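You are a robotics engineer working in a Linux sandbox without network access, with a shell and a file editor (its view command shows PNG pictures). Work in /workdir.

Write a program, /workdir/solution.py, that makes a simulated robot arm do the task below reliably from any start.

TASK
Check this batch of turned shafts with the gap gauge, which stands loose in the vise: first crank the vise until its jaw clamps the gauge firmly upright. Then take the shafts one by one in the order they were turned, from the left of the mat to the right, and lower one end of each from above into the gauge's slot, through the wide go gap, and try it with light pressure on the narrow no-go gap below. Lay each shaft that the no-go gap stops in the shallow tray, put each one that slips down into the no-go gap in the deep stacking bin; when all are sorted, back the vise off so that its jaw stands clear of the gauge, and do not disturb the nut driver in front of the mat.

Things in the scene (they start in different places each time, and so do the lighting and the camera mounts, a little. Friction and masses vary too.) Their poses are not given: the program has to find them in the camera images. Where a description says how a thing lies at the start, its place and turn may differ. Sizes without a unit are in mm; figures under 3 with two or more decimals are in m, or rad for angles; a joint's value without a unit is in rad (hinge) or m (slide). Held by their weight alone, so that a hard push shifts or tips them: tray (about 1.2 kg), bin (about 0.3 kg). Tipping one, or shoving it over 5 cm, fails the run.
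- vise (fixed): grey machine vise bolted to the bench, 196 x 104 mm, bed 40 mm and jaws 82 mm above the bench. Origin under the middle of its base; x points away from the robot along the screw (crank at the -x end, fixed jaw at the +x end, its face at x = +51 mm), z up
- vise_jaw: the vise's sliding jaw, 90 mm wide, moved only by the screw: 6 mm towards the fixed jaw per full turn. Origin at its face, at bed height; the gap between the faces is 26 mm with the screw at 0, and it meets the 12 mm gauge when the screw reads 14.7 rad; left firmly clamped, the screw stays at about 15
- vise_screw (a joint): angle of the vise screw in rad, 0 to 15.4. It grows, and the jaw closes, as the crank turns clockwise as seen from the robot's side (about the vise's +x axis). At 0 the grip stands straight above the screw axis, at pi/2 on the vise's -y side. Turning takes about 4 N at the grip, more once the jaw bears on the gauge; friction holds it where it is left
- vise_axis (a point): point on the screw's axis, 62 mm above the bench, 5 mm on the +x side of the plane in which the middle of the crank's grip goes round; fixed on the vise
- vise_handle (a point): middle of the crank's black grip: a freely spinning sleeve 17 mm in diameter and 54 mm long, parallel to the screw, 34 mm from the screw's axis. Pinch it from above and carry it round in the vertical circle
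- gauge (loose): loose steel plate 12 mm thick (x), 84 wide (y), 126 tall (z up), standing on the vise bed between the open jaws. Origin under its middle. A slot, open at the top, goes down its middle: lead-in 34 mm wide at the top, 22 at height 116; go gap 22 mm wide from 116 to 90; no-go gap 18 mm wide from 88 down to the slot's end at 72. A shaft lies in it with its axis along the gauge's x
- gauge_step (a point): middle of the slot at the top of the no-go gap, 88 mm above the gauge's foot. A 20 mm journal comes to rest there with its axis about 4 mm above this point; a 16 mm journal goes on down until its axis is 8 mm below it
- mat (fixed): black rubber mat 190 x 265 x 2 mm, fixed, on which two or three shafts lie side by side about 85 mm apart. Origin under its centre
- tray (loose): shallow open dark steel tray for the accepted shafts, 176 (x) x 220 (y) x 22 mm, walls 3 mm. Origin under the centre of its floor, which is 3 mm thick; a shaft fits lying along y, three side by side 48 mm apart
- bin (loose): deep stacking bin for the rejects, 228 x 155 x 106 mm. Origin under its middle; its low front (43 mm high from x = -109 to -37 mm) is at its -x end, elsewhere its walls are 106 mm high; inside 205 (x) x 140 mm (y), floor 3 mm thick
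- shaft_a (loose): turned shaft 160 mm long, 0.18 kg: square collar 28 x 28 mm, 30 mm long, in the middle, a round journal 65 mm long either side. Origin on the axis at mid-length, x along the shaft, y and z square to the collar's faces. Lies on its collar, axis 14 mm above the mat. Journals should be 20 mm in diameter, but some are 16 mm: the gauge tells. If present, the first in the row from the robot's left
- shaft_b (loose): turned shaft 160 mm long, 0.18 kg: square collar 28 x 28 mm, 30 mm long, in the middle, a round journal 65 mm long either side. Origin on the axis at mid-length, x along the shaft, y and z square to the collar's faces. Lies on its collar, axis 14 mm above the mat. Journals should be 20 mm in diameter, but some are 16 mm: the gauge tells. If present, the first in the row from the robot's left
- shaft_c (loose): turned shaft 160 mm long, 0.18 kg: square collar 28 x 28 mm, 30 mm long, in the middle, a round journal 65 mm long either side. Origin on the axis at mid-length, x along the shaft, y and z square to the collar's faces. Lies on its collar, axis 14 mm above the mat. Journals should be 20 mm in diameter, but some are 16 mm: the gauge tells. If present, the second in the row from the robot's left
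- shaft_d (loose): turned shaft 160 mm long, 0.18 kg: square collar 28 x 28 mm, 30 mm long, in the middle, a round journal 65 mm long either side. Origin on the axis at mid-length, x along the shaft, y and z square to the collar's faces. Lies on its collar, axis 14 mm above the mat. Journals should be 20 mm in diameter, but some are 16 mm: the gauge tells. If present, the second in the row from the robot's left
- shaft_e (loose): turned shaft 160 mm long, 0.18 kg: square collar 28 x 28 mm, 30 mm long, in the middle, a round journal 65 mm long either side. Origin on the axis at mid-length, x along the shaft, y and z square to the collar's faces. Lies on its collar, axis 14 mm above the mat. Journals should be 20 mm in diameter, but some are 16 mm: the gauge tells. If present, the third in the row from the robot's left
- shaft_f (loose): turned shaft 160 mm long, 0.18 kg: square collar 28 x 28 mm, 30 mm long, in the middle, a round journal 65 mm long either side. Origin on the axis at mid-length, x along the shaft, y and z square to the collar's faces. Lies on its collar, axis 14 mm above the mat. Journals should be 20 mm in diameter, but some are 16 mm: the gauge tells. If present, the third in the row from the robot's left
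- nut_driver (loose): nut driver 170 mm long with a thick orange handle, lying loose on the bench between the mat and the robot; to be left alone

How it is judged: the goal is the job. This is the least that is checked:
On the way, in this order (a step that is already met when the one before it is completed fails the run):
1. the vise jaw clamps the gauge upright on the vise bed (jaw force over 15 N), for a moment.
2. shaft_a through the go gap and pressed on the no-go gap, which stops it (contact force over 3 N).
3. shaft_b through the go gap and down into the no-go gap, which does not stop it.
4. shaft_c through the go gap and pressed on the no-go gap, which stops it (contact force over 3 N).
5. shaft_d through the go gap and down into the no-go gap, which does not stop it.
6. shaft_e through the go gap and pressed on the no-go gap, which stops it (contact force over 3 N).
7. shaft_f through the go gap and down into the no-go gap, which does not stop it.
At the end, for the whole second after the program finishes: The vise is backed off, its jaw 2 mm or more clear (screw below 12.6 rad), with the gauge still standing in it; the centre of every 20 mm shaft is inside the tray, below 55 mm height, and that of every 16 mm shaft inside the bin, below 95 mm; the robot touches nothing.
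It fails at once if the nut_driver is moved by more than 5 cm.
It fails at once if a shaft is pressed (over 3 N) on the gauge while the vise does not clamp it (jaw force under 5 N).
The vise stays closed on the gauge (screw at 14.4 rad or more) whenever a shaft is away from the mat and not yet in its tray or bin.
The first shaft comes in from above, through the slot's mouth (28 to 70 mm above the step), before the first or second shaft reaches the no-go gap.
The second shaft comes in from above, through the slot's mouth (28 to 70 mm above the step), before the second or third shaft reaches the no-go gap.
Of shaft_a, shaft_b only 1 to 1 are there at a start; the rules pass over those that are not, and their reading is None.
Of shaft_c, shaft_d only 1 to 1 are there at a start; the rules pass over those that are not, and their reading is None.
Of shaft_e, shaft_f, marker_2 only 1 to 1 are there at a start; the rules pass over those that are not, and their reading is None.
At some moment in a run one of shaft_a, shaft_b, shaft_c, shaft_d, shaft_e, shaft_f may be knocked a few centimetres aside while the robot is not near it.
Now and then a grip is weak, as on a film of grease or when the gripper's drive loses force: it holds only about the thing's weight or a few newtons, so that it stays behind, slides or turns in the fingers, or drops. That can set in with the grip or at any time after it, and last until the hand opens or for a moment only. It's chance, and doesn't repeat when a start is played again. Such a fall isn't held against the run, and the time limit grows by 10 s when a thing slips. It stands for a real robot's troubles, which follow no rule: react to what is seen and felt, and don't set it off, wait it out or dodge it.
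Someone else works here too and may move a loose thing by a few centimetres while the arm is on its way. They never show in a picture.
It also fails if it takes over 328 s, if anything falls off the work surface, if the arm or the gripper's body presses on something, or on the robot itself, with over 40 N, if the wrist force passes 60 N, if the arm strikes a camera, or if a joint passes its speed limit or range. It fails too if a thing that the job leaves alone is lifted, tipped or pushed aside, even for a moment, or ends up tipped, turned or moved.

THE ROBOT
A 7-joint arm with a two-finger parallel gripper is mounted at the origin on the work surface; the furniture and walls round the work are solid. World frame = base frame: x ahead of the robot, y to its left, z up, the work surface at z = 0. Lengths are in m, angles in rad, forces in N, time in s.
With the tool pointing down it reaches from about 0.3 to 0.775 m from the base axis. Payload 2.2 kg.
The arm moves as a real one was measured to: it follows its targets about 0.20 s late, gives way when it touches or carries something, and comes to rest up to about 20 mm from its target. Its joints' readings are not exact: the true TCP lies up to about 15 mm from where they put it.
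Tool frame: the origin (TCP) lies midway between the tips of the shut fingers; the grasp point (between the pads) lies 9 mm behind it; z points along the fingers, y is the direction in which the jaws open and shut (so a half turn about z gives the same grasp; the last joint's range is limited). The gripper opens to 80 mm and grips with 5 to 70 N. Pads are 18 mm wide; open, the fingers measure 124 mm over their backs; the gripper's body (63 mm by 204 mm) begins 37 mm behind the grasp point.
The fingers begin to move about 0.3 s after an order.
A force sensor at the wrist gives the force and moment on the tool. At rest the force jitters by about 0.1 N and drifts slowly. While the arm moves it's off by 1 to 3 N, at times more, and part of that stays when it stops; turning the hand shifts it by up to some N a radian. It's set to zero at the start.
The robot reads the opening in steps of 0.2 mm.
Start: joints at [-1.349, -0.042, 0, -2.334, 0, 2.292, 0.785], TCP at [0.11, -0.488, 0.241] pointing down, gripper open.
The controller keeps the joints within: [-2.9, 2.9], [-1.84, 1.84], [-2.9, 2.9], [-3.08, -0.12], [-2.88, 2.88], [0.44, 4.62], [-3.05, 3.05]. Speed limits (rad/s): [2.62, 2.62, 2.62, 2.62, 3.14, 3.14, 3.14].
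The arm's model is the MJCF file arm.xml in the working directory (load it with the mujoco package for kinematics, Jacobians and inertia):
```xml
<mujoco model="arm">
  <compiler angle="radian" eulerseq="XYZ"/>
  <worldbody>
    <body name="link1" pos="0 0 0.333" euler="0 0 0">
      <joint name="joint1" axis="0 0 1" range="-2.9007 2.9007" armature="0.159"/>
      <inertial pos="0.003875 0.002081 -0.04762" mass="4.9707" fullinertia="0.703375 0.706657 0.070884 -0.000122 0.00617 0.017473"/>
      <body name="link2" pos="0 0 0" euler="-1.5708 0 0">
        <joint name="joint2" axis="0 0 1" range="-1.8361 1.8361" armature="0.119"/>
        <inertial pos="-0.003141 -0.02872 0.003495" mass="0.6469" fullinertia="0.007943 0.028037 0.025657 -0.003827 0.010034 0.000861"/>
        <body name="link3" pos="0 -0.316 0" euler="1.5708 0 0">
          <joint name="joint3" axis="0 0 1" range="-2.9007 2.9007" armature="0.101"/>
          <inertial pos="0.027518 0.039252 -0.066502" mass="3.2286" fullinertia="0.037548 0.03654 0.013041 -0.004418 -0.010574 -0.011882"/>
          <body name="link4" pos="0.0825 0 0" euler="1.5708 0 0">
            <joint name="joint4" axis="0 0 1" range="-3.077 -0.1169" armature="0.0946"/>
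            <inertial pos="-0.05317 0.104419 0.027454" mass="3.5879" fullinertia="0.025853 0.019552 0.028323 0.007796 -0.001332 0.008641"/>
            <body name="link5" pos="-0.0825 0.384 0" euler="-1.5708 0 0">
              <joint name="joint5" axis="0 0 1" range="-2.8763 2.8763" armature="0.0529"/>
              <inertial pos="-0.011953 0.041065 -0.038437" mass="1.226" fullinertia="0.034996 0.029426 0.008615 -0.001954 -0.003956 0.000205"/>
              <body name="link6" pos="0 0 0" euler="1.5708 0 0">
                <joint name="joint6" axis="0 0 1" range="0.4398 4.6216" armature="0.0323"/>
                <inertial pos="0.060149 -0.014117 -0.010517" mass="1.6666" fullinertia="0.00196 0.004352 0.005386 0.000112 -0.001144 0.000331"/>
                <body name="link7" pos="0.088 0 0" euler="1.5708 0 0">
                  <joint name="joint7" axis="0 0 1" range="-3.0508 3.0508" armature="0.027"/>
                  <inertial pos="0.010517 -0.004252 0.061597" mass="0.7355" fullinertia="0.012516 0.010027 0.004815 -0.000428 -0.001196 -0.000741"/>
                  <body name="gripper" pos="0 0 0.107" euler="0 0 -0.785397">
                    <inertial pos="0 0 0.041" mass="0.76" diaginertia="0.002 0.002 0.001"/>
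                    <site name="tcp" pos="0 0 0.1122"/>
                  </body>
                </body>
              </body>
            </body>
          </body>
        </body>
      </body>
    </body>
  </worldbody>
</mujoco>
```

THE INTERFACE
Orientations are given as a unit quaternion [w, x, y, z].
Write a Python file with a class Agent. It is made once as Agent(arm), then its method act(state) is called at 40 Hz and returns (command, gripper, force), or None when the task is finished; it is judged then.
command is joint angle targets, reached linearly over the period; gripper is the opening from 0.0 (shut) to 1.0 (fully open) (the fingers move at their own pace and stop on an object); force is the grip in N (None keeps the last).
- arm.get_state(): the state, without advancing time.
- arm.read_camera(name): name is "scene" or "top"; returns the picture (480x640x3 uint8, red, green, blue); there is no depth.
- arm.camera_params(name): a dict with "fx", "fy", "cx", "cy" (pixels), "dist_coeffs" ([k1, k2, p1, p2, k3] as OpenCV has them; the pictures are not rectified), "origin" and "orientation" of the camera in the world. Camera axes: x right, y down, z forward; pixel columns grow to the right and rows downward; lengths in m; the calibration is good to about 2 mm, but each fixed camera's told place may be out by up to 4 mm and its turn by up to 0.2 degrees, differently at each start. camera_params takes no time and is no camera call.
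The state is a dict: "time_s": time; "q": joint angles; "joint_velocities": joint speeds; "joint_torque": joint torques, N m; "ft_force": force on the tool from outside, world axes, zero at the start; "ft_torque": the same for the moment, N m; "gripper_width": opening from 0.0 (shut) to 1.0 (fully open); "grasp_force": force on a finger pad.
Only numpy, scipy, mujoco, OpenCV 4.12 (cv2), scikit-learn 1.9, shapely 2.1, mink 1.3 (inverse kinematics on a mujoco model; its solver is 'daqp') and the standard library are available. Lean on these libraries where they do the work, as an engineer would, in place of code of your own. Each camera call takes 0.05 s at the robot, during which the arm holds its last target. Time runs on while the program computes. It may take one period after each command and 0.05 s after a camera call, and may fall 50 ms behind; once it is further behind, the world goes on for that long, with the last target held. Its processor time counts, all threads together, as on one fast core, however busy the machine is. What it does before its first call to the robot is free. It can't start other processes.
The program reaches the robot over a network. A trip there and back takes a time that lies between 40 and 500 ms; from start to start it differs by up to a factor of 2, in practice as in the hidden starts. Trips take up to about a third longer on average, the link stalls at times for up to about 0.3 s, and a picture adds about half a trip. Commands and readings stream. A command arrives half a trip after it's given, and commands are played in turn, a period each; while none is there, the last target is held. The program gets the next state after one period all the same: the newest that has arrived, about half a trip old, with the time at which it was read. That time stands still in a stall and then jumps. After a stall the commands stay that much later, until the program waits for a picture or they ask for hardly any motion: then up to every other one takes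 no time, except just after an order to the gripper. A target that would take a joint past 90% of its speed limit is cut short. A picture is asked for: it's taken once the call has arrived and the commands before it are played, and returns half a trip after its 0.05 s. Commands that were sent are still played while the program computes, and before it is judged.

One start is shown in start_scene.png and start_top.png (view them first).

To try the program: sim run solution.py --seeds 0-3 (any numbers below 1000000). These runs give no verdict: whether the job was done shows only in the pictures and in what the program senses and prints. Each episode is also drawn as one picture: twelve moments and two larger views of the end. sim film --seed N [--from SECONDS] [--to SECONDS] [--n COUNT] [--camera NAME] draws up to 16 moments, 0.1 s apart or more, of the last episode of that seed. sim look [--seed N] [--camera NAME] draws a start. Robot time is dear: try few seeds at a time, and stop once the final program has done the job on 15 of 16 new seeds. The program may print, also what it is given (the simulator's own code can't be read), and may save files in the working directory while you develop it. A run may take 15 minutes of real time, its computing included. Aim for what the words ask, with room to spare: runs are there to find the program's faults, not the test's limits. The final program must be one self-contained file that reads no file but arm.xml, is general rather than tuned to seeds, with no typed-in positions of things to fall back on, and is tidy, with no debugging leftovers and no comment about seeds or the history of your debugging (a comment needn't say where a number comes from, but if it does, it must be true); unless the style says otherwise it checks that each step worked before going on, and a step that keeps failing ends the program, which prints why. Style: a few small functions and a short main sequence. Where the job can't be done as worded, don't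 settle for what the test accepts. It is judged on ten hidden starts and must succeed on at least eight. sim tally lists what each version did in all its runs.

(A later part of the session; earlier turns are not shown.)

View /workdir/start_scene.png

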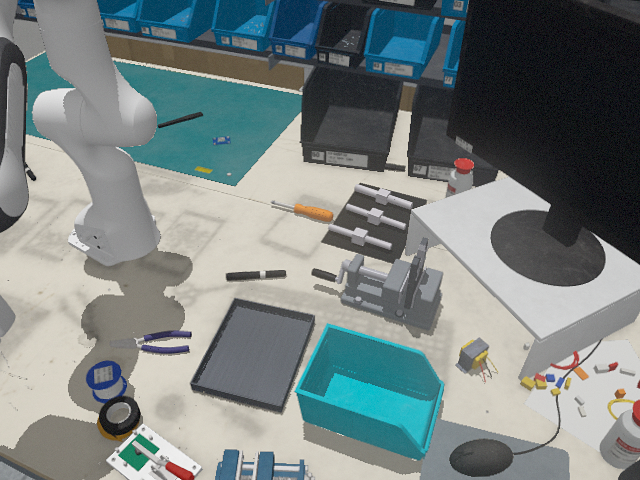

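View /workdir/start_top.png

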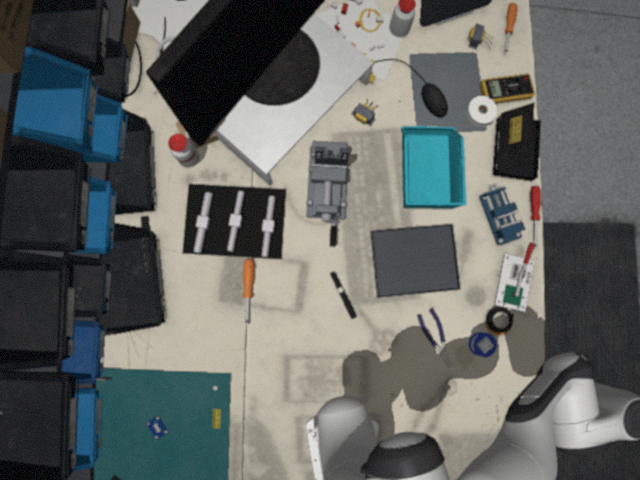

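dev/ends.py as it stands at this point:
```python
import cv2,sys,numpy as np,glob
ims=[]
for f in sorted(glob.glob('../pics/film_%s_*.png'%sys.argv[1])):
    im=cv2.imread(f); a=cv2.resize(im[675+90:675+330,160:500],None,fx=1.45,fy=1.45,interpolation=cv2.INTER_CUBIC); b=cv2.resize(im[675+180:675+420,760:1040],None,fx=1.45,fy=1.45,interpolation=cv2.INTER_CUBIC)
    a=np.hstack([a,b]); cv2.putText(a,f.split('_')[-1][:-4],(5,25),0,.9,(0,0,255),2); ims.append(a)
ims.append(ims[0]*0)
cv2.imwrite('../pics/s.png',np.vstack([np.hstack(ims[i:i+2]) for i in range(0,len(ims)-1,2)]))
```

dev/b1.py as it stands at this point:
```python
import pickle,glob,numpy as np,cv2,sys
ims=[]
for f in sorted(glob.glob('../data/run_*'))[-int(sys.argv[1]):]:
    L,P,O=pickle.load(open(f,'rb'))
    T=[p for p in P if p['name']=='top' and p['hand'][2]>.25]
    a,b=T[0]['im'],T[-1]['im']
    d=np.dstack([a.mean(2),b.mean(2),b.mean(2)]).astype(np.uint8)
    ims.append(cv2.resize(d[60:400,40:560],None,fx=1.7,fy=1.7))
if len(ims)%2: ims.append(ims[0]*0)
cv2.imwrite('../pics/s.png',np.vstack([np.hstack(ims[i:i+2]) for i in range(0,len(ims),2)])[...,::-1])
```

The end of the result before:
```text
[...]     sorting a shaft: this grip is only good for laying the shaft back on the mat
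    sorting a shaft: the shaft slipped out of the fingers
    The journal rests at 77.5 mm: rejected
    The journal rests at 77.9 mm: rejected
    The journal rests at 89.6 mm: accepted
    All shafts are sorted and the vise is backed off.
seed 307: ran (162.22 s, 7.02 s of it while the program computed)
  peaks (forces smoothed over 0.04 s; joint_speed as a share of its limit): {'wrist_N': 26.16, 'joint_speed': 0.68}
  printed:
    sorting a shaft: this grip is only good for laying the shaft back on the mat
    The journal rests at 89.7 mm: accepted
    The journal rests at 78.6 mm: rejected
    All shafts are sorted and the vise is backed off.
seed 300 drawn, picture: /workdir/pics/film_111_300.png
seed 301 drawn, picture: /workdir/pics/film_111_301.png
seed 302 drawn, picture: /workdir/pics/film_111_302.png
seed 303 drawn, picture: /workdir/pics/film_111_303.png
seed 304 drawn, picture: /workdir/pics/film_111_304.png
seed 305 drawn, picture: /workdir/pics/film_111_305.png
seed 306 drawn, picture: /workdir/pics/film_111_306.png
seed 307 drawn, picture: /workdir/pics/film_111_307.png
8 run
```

```bash
cd /workdir; sim run solution.py --seeds 308-315 | tee dev/final3.txt | cut -c1-330; cd dev; python ends.py 111
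```

View /workdir/pics/s.png

```text
seed 308: ran (196.92 s, 8.8 s of it while the program computed)
  peaks (forces smoothed over 0.04 s; joint_speed as a share of its limit): {'wrist_N': 27.18, 'joint_speed': 0.7}; upsets: ['tray was moved 21 mm at 4.1 s', 'shaft_d knocked at 45.9 s']
  printed:
    The journal rests at 88.7 mm: accepted
    sorting a shaft: this grip is only good for laying the shaft back on the mat
    The journal rests at 77.4 mm: rejected
    The journal rests at 89.5 mm: accepted
    All shafts are sorted and the vise is backed off.
seed 309: ran (204.99 s, 9.41 s of it while the program computed)
  peaks (forces smoothed over 0.04 s; joint_speed as a share of its limit): {'wrist_N': 27.87, 'joint_speed': 0.67}; upsets: ['shaft_b knocked at 36.2 s']
  printed:
    sorting a shaft: this grip is only good for laying the shaft back on the mat
    The journal rests at 78.0 mm: rejected
    The journal rests at 78.1 mm: rejected
    The journal rests at 78.3 mm: rejected
    All shafts are sorted and the vise is backed off.
seed 310: ran (170.82 s, 7.19 s of it while the program computed)
  peaks (forces smoothed over 0.04 s; joint_speed as a share of its limit): {'wrist_N': 27.39, 'joint_speed': 0.67}
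  printed:
    The journal rests at 78.1 mm: rejected
    The journal rests at 89.8 mm: accepted
    The journal rests at 78.3 mm: rejected
    All shafts are sorted and the vise is backed off.
seed 311: ran (218.02 s, 8.91 s of it while the program computed)
  peaks (forces smoothed over 0.04 s; joint_speed as a share of its limit): {'wrist_N': 26.72, 'joint_speed': 0.69}; upsets: ['shaft_d knocked at 32.8 s']
  printed:
    sorting a shaft: the shaft slipped out of the fingers
    The journal rests at 78.6 mm: rejected
    sorting a shaft: the shaft has shifted in the fingers
    The journal rests at 78.5 mm: rejected
    The journal rests at 90.4 mm: accepted
    All shafts are sorted and the vise is backed off.
seed 312: ran (189.52 s, 9.34 s of it while the program computed)
  peaks (forces smoothed over 0.04 s; joint_speed as a share of its limit): {'wrist_N': 25.65, 'joint_speed': 0.67}; upsets: ['tray was moved 31 mm at 4.1 s', 'shaft_b knocked at 19.4 s']
  printed:
    sorting a shaft: this grip is only good for laying the shaft back on the mat
    The journal rests at 78.5 mm: rejected
    The journal rests at 78.5 mm: rejected
    The journal rests at 90.3 mm: accepted
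    All shafts are sorted and the vise is backed off.
seed 313: ran (187.9 s, 8.22 s of it while the program computed)
  peaks (forces smoothed over 0.04 s; joint_speed as a share of its limit): {'wrist_N': 25.71, 'joint_speed': 0.7}; upsets: ['tray was moved 16 mm at 4.0 s', 'shaft_f knocked at 56.6 s']
  printed:
    sorting a shaft: this grip is only good for laying the shaft back on the mat
    The journal rests at 90.0 mm: accepted
    The journal rests at 78.4 mm: rejected
    The journal rests at 78.4 mm: rejected
    All shafts are sorted and the vise is backed off.
seed 314: ran (218.3 s, 9.55 s of it while the program computed)
  peaks (forces smoothed over 0.04 s; joint_speed as a share of its limit): {'wrist_N': 24.96, 'joint_speed': 0.71}; upsets: ['tray was moved 18 mm at 4.2 s', 'shaft_c knocked at 34.1 s']
  printed:
    sorting a shaft: this grip is only good for laying the shaft back on the mat
    The journal rests at 78.3 mm: rejected
    The journal rests at 89.5 mm: accepted
    sorting a shaft: this grip is only good for laying the shaft back on the mat
    The journal rests at 89.8 mm: accepted
    All shafts are sorted and the vise is backed off.
seed 315: stopped at 102.98 s: the arm or the gripper's body pressed on something with over 40 N (arm wrist2 on monitor_c2) (102.98 s, 9.83 s of it while the program computed)
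  peaks (forces smoothed over 0.04 s; joint_speed as a share of its limit): {'wrist_N': 27.11, 'joint_speed': 0.68}; upsets: ['shaft_d knocked at 67.5 s']
  printed:
    sorting a shaft: this grip is only good for laying the shaft back on the mat
    sorting a shaft: the shaft has been moved
    sorting a shaft: the hand bumped into something
seed 308 drawn, picture: /workdir/pics/film_119_308.png
seed 309 drawn, picture: /workdir/pics/film_119_309.png
seed 310 drawn, picture: /workdir/pics/film_119_310.png
seed 311 drawn, picture: /workdir/pics/film_119_311.png
seed 312 drawn, picture: /workdir/pics/film_119_312.png
seed 313 drawn, picture: /workdir/pics/film_119_313.png
seed 314 drawn, picture: /workdir/pics/film_119_314.png
seed 315 drawn, picture: /workdir/pics/film_119_315.png
8 run
```

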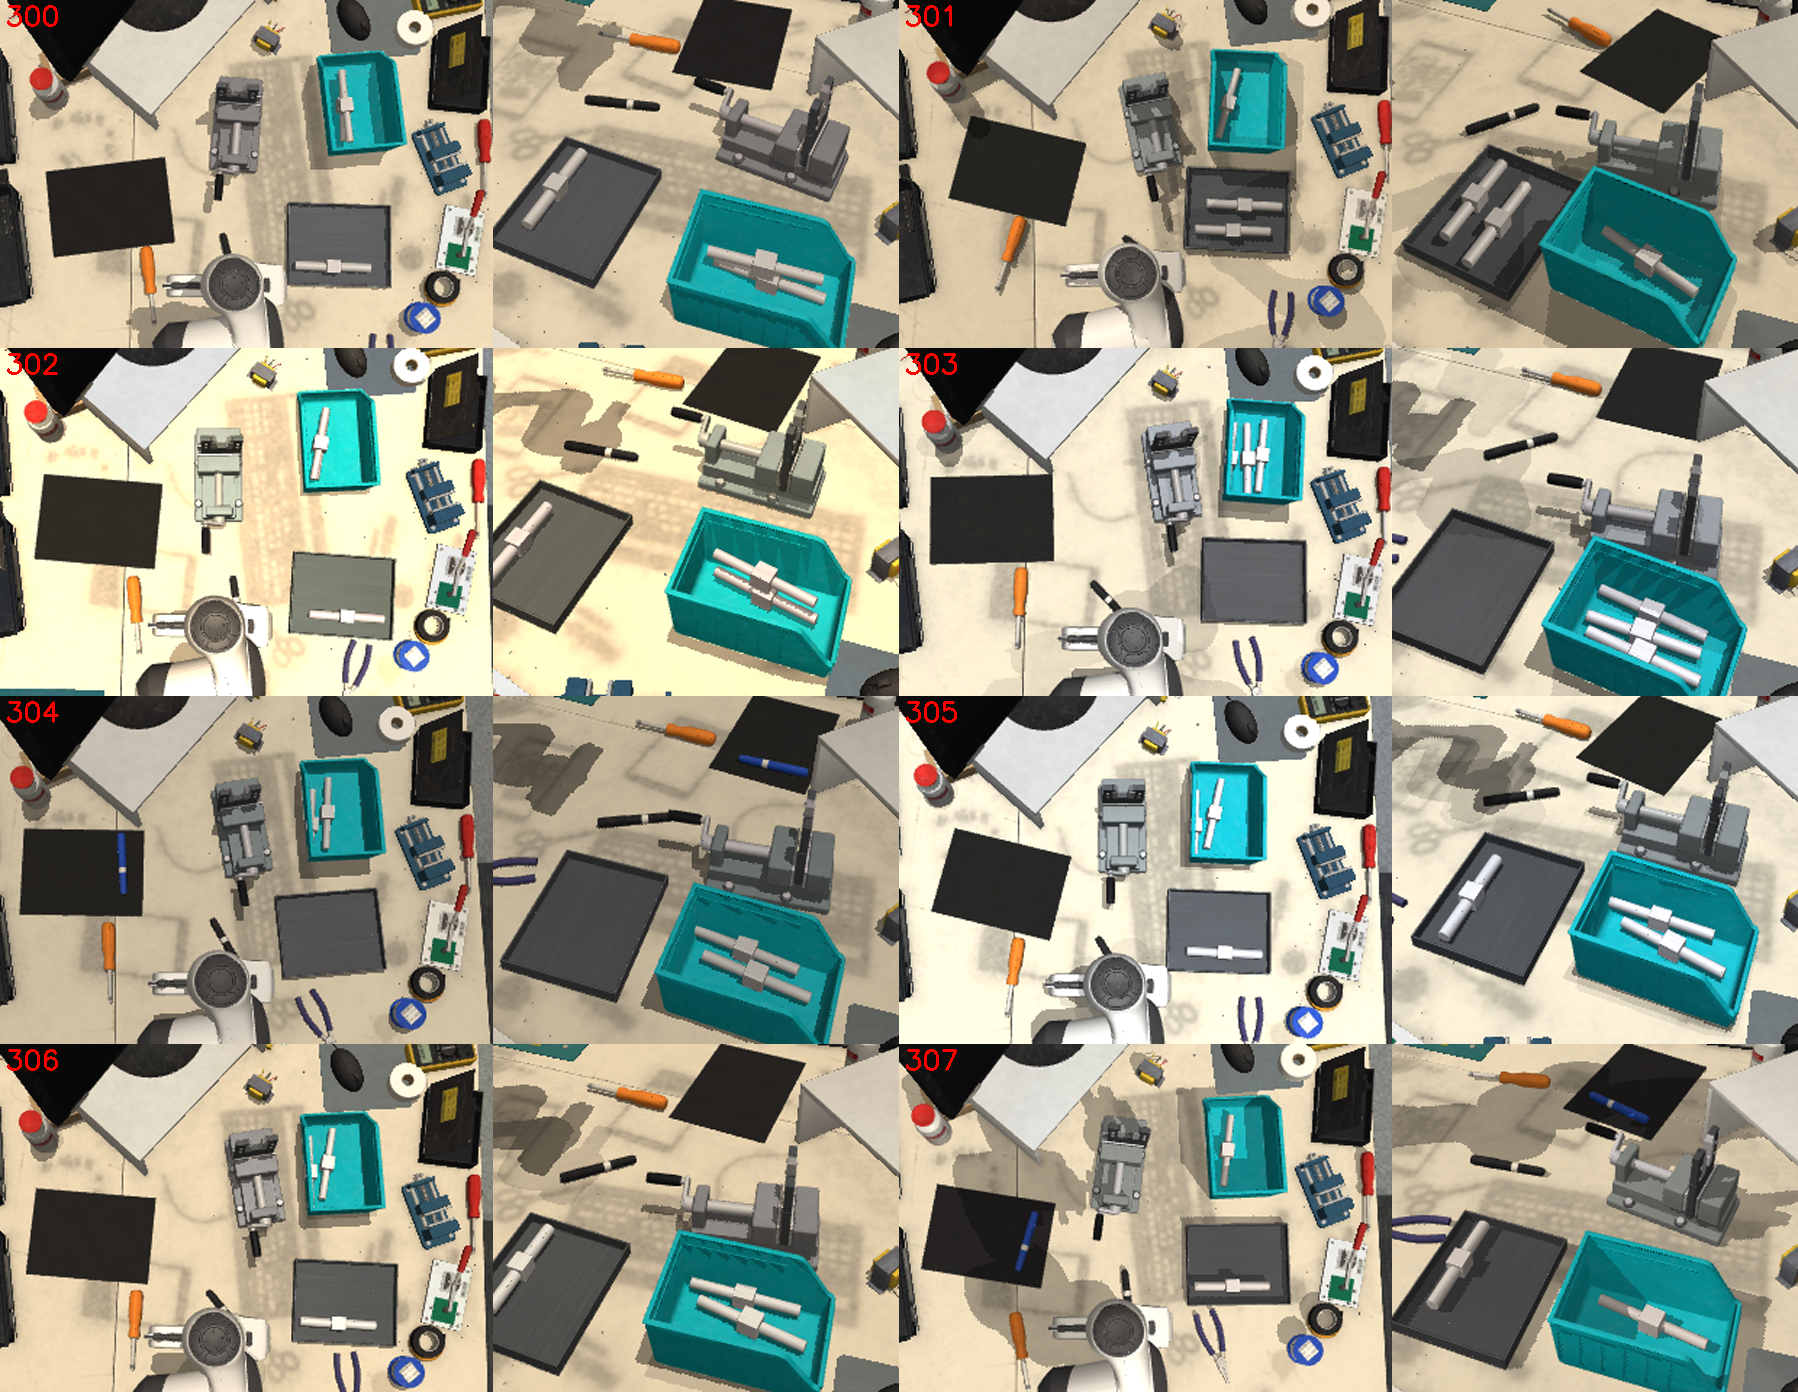

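```bash
cd /workdir; sim film --seed 315 --from 64 --to 103 --n 16; cd dev; python ends.py 119; cd ..; sim tally solution.py | tail -3
```

View /workdir/pics/s.png

View /workdir/pics/film_119_315.png

```text
picture: /workdir/pics/part_2_315.png
version 16, dev/run.py: 4 runs, on seeds 12-15; peak wrist force 29 N, highest fall 125 mm, largest shift of a thing to be left alone 311 mm
version 17, solution.py: 11 runs, on seeds 8,12,15,100-107; peak wrist force 29 N, highest fall 47 mm, largest shift of a thing to be left alone 0 mm
version 18, solution.py as it stands: 16 runs, on seeds 300-315; peak wrist force 28 N, highest fall 46 mm, largest shift of a thing to be left alone 8 mm
```

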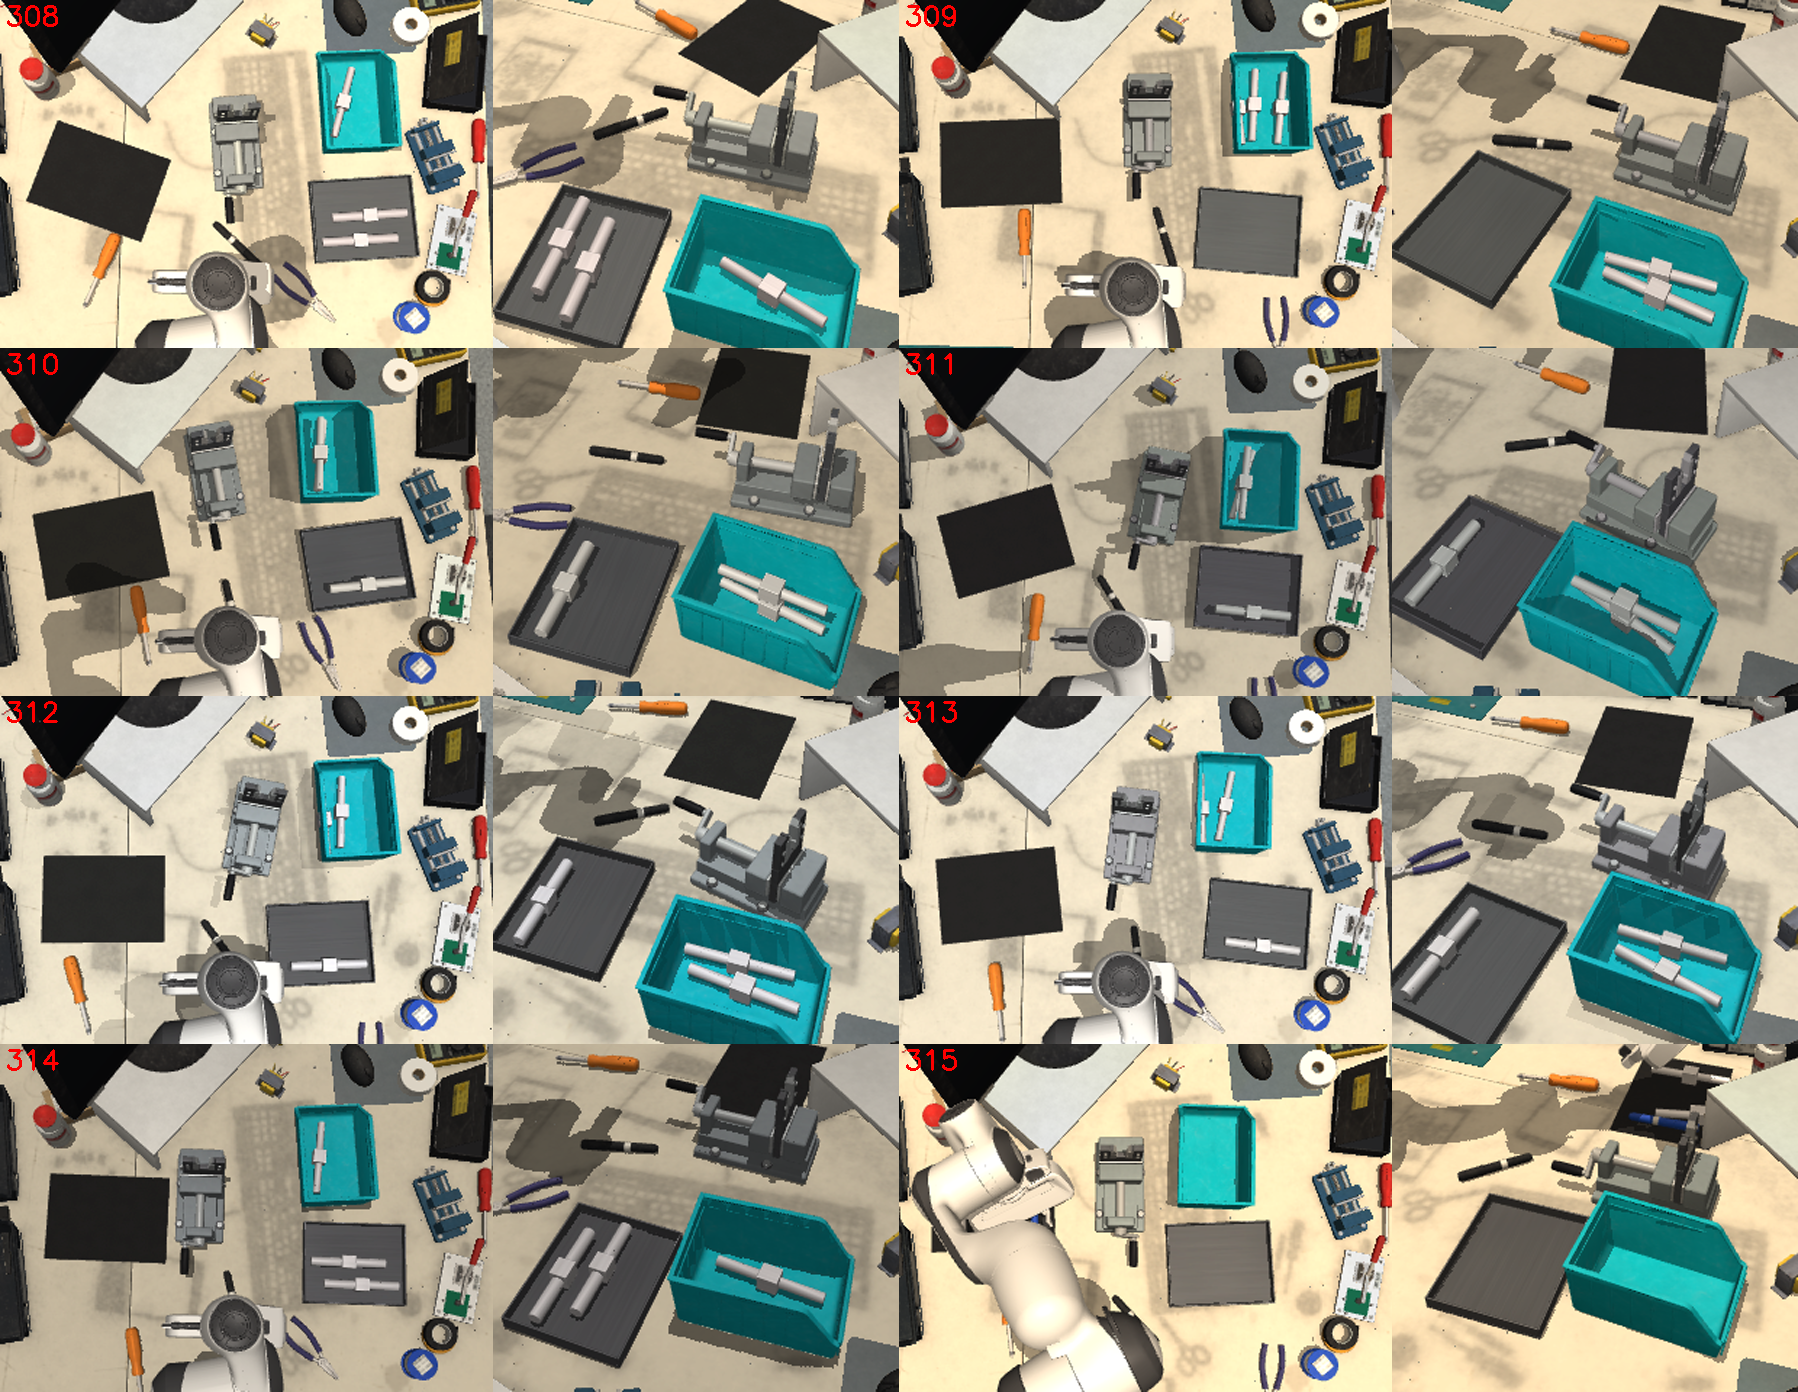

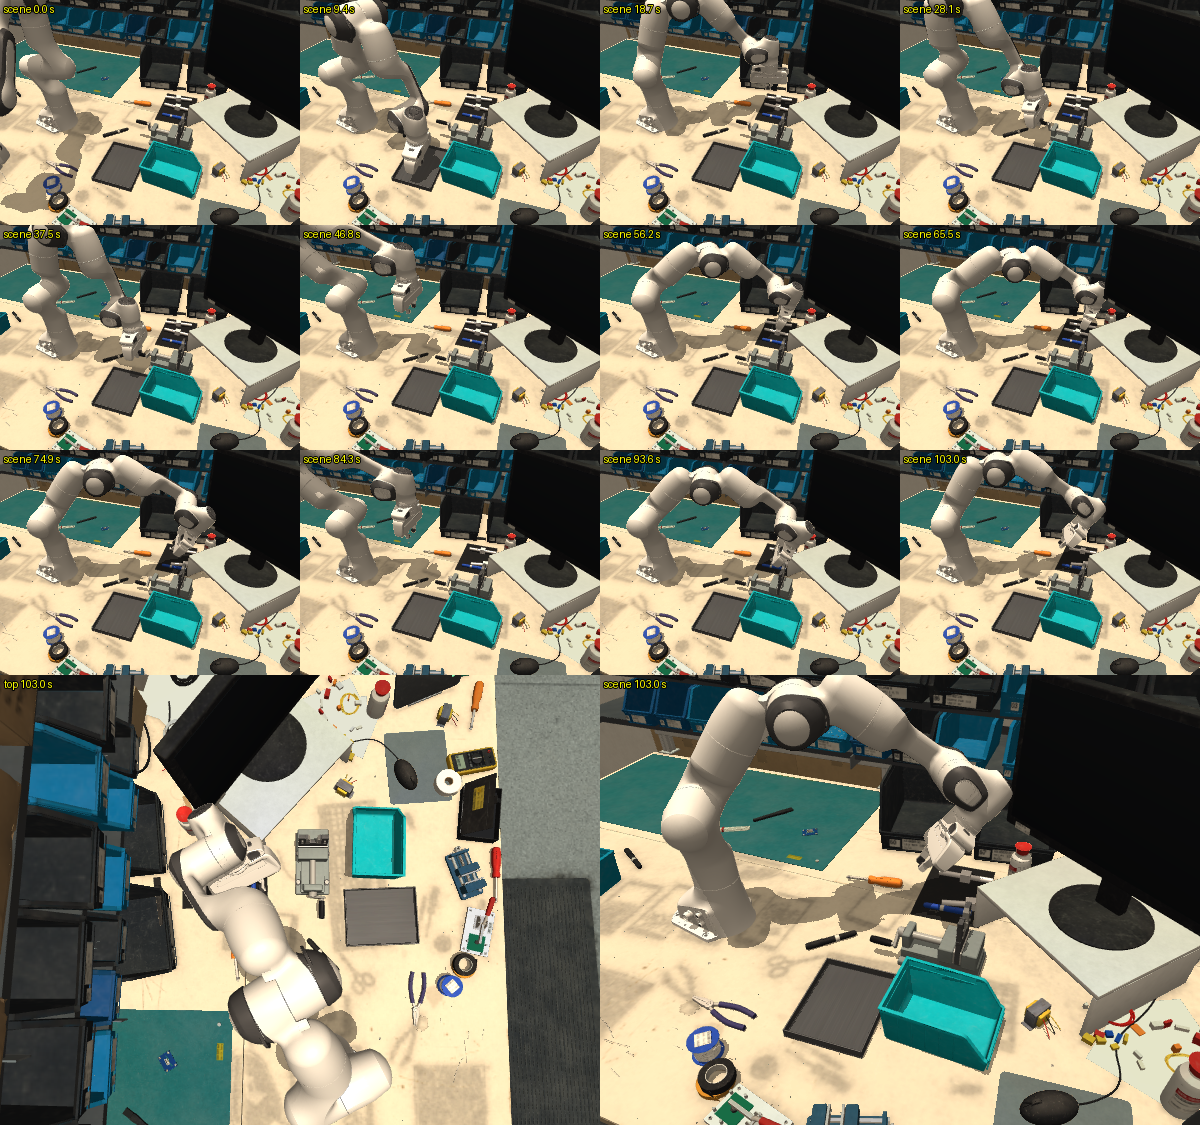

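View /workdir/pics/part_2_315.png

```bash
cd /workdir/dev; python b1.py 4; sim tally | cut -c1-200 | tail -8; for s in $(seq 300 315); do sim look --seed $s --camera top; done | tail -3
```

View /workdir/pics/s.png

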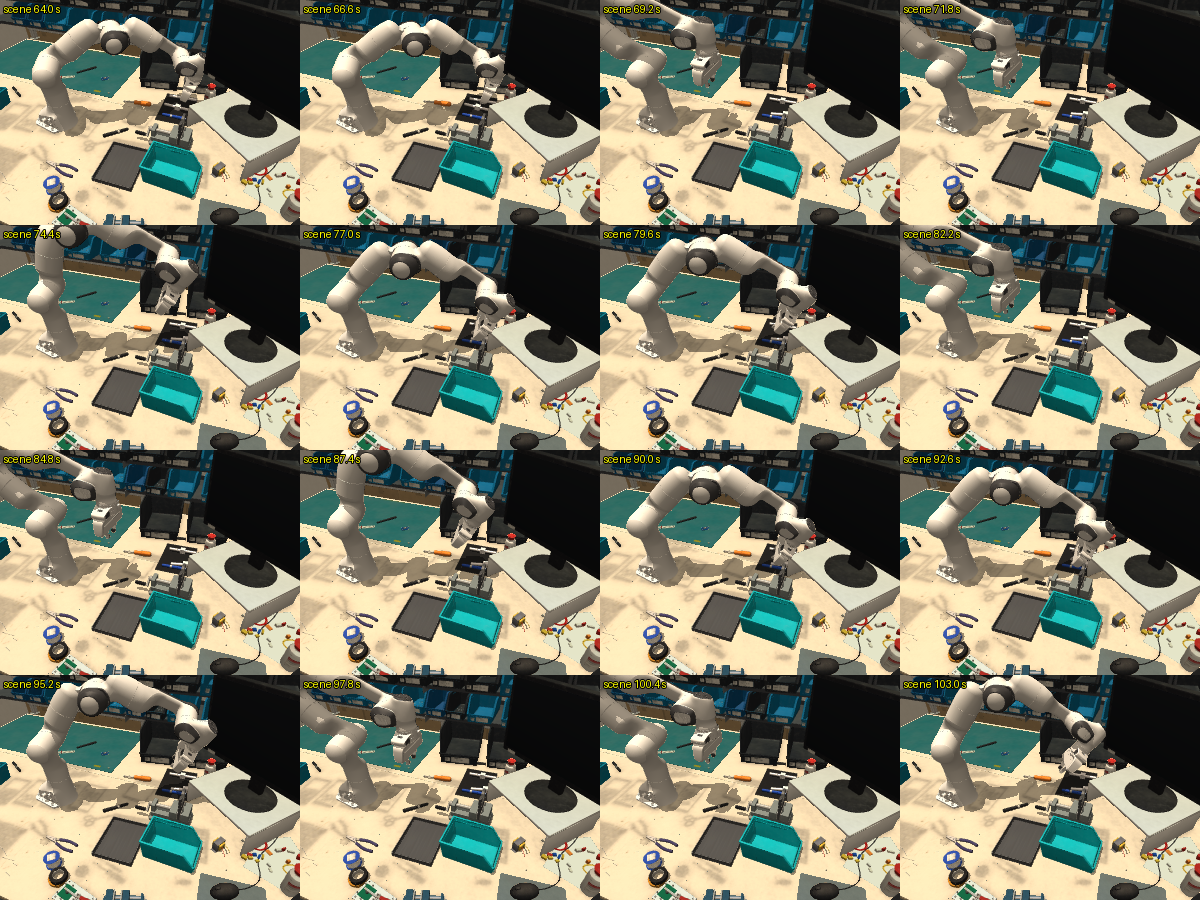

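```text
version 12, dev/run.py: 4 runs, on seeds 8-11; peak wrist force 27 N, highest fall 112 mm, largest shift of a thing to be left alone 7 mm
version 13, dev/run.py: 1 runs, on seeds 9; peak wrist force 44 N, highest fall 0 mm, largest shift of a thing to be left alone 0 mm
version 14, dev/run.py: 1 runs, on seeds 9; peak wrist force 30 N, highest fall 0 mm, largest shift of a thing to be left alone 0 mm
version 15, dev/run.py: 1 runs, on seeds 9; peak wrist force 28 N, highest fall 0 mm, largest shift of a thing to be left alone 0 mm
version 16, dev/run.py: 4 runs, on seeds 12-15; peak wrist force 29 N, highest fall 125 mm, largest shift of a thing to be left alone 311 mm
version 17, solution.py: 11 runs, on seeds 8,12,15,100-107; peak wrist force 29 N, highest fall 47 mm, largest shift of a thing to be left alone 0 mm
version 18, solution.py: 16 runs, on seeds 300-315; peak wrist force 28 N, highest fall 46 mm, largest shift of a thing to be left alone 8 mm
The program as it stands hasn't run.
picture: /workdir/dev/pics/look_14.png
picture: /workdir/dev/pics/look_15.png
picture: /workdir/dev/pics/look_16.png
```

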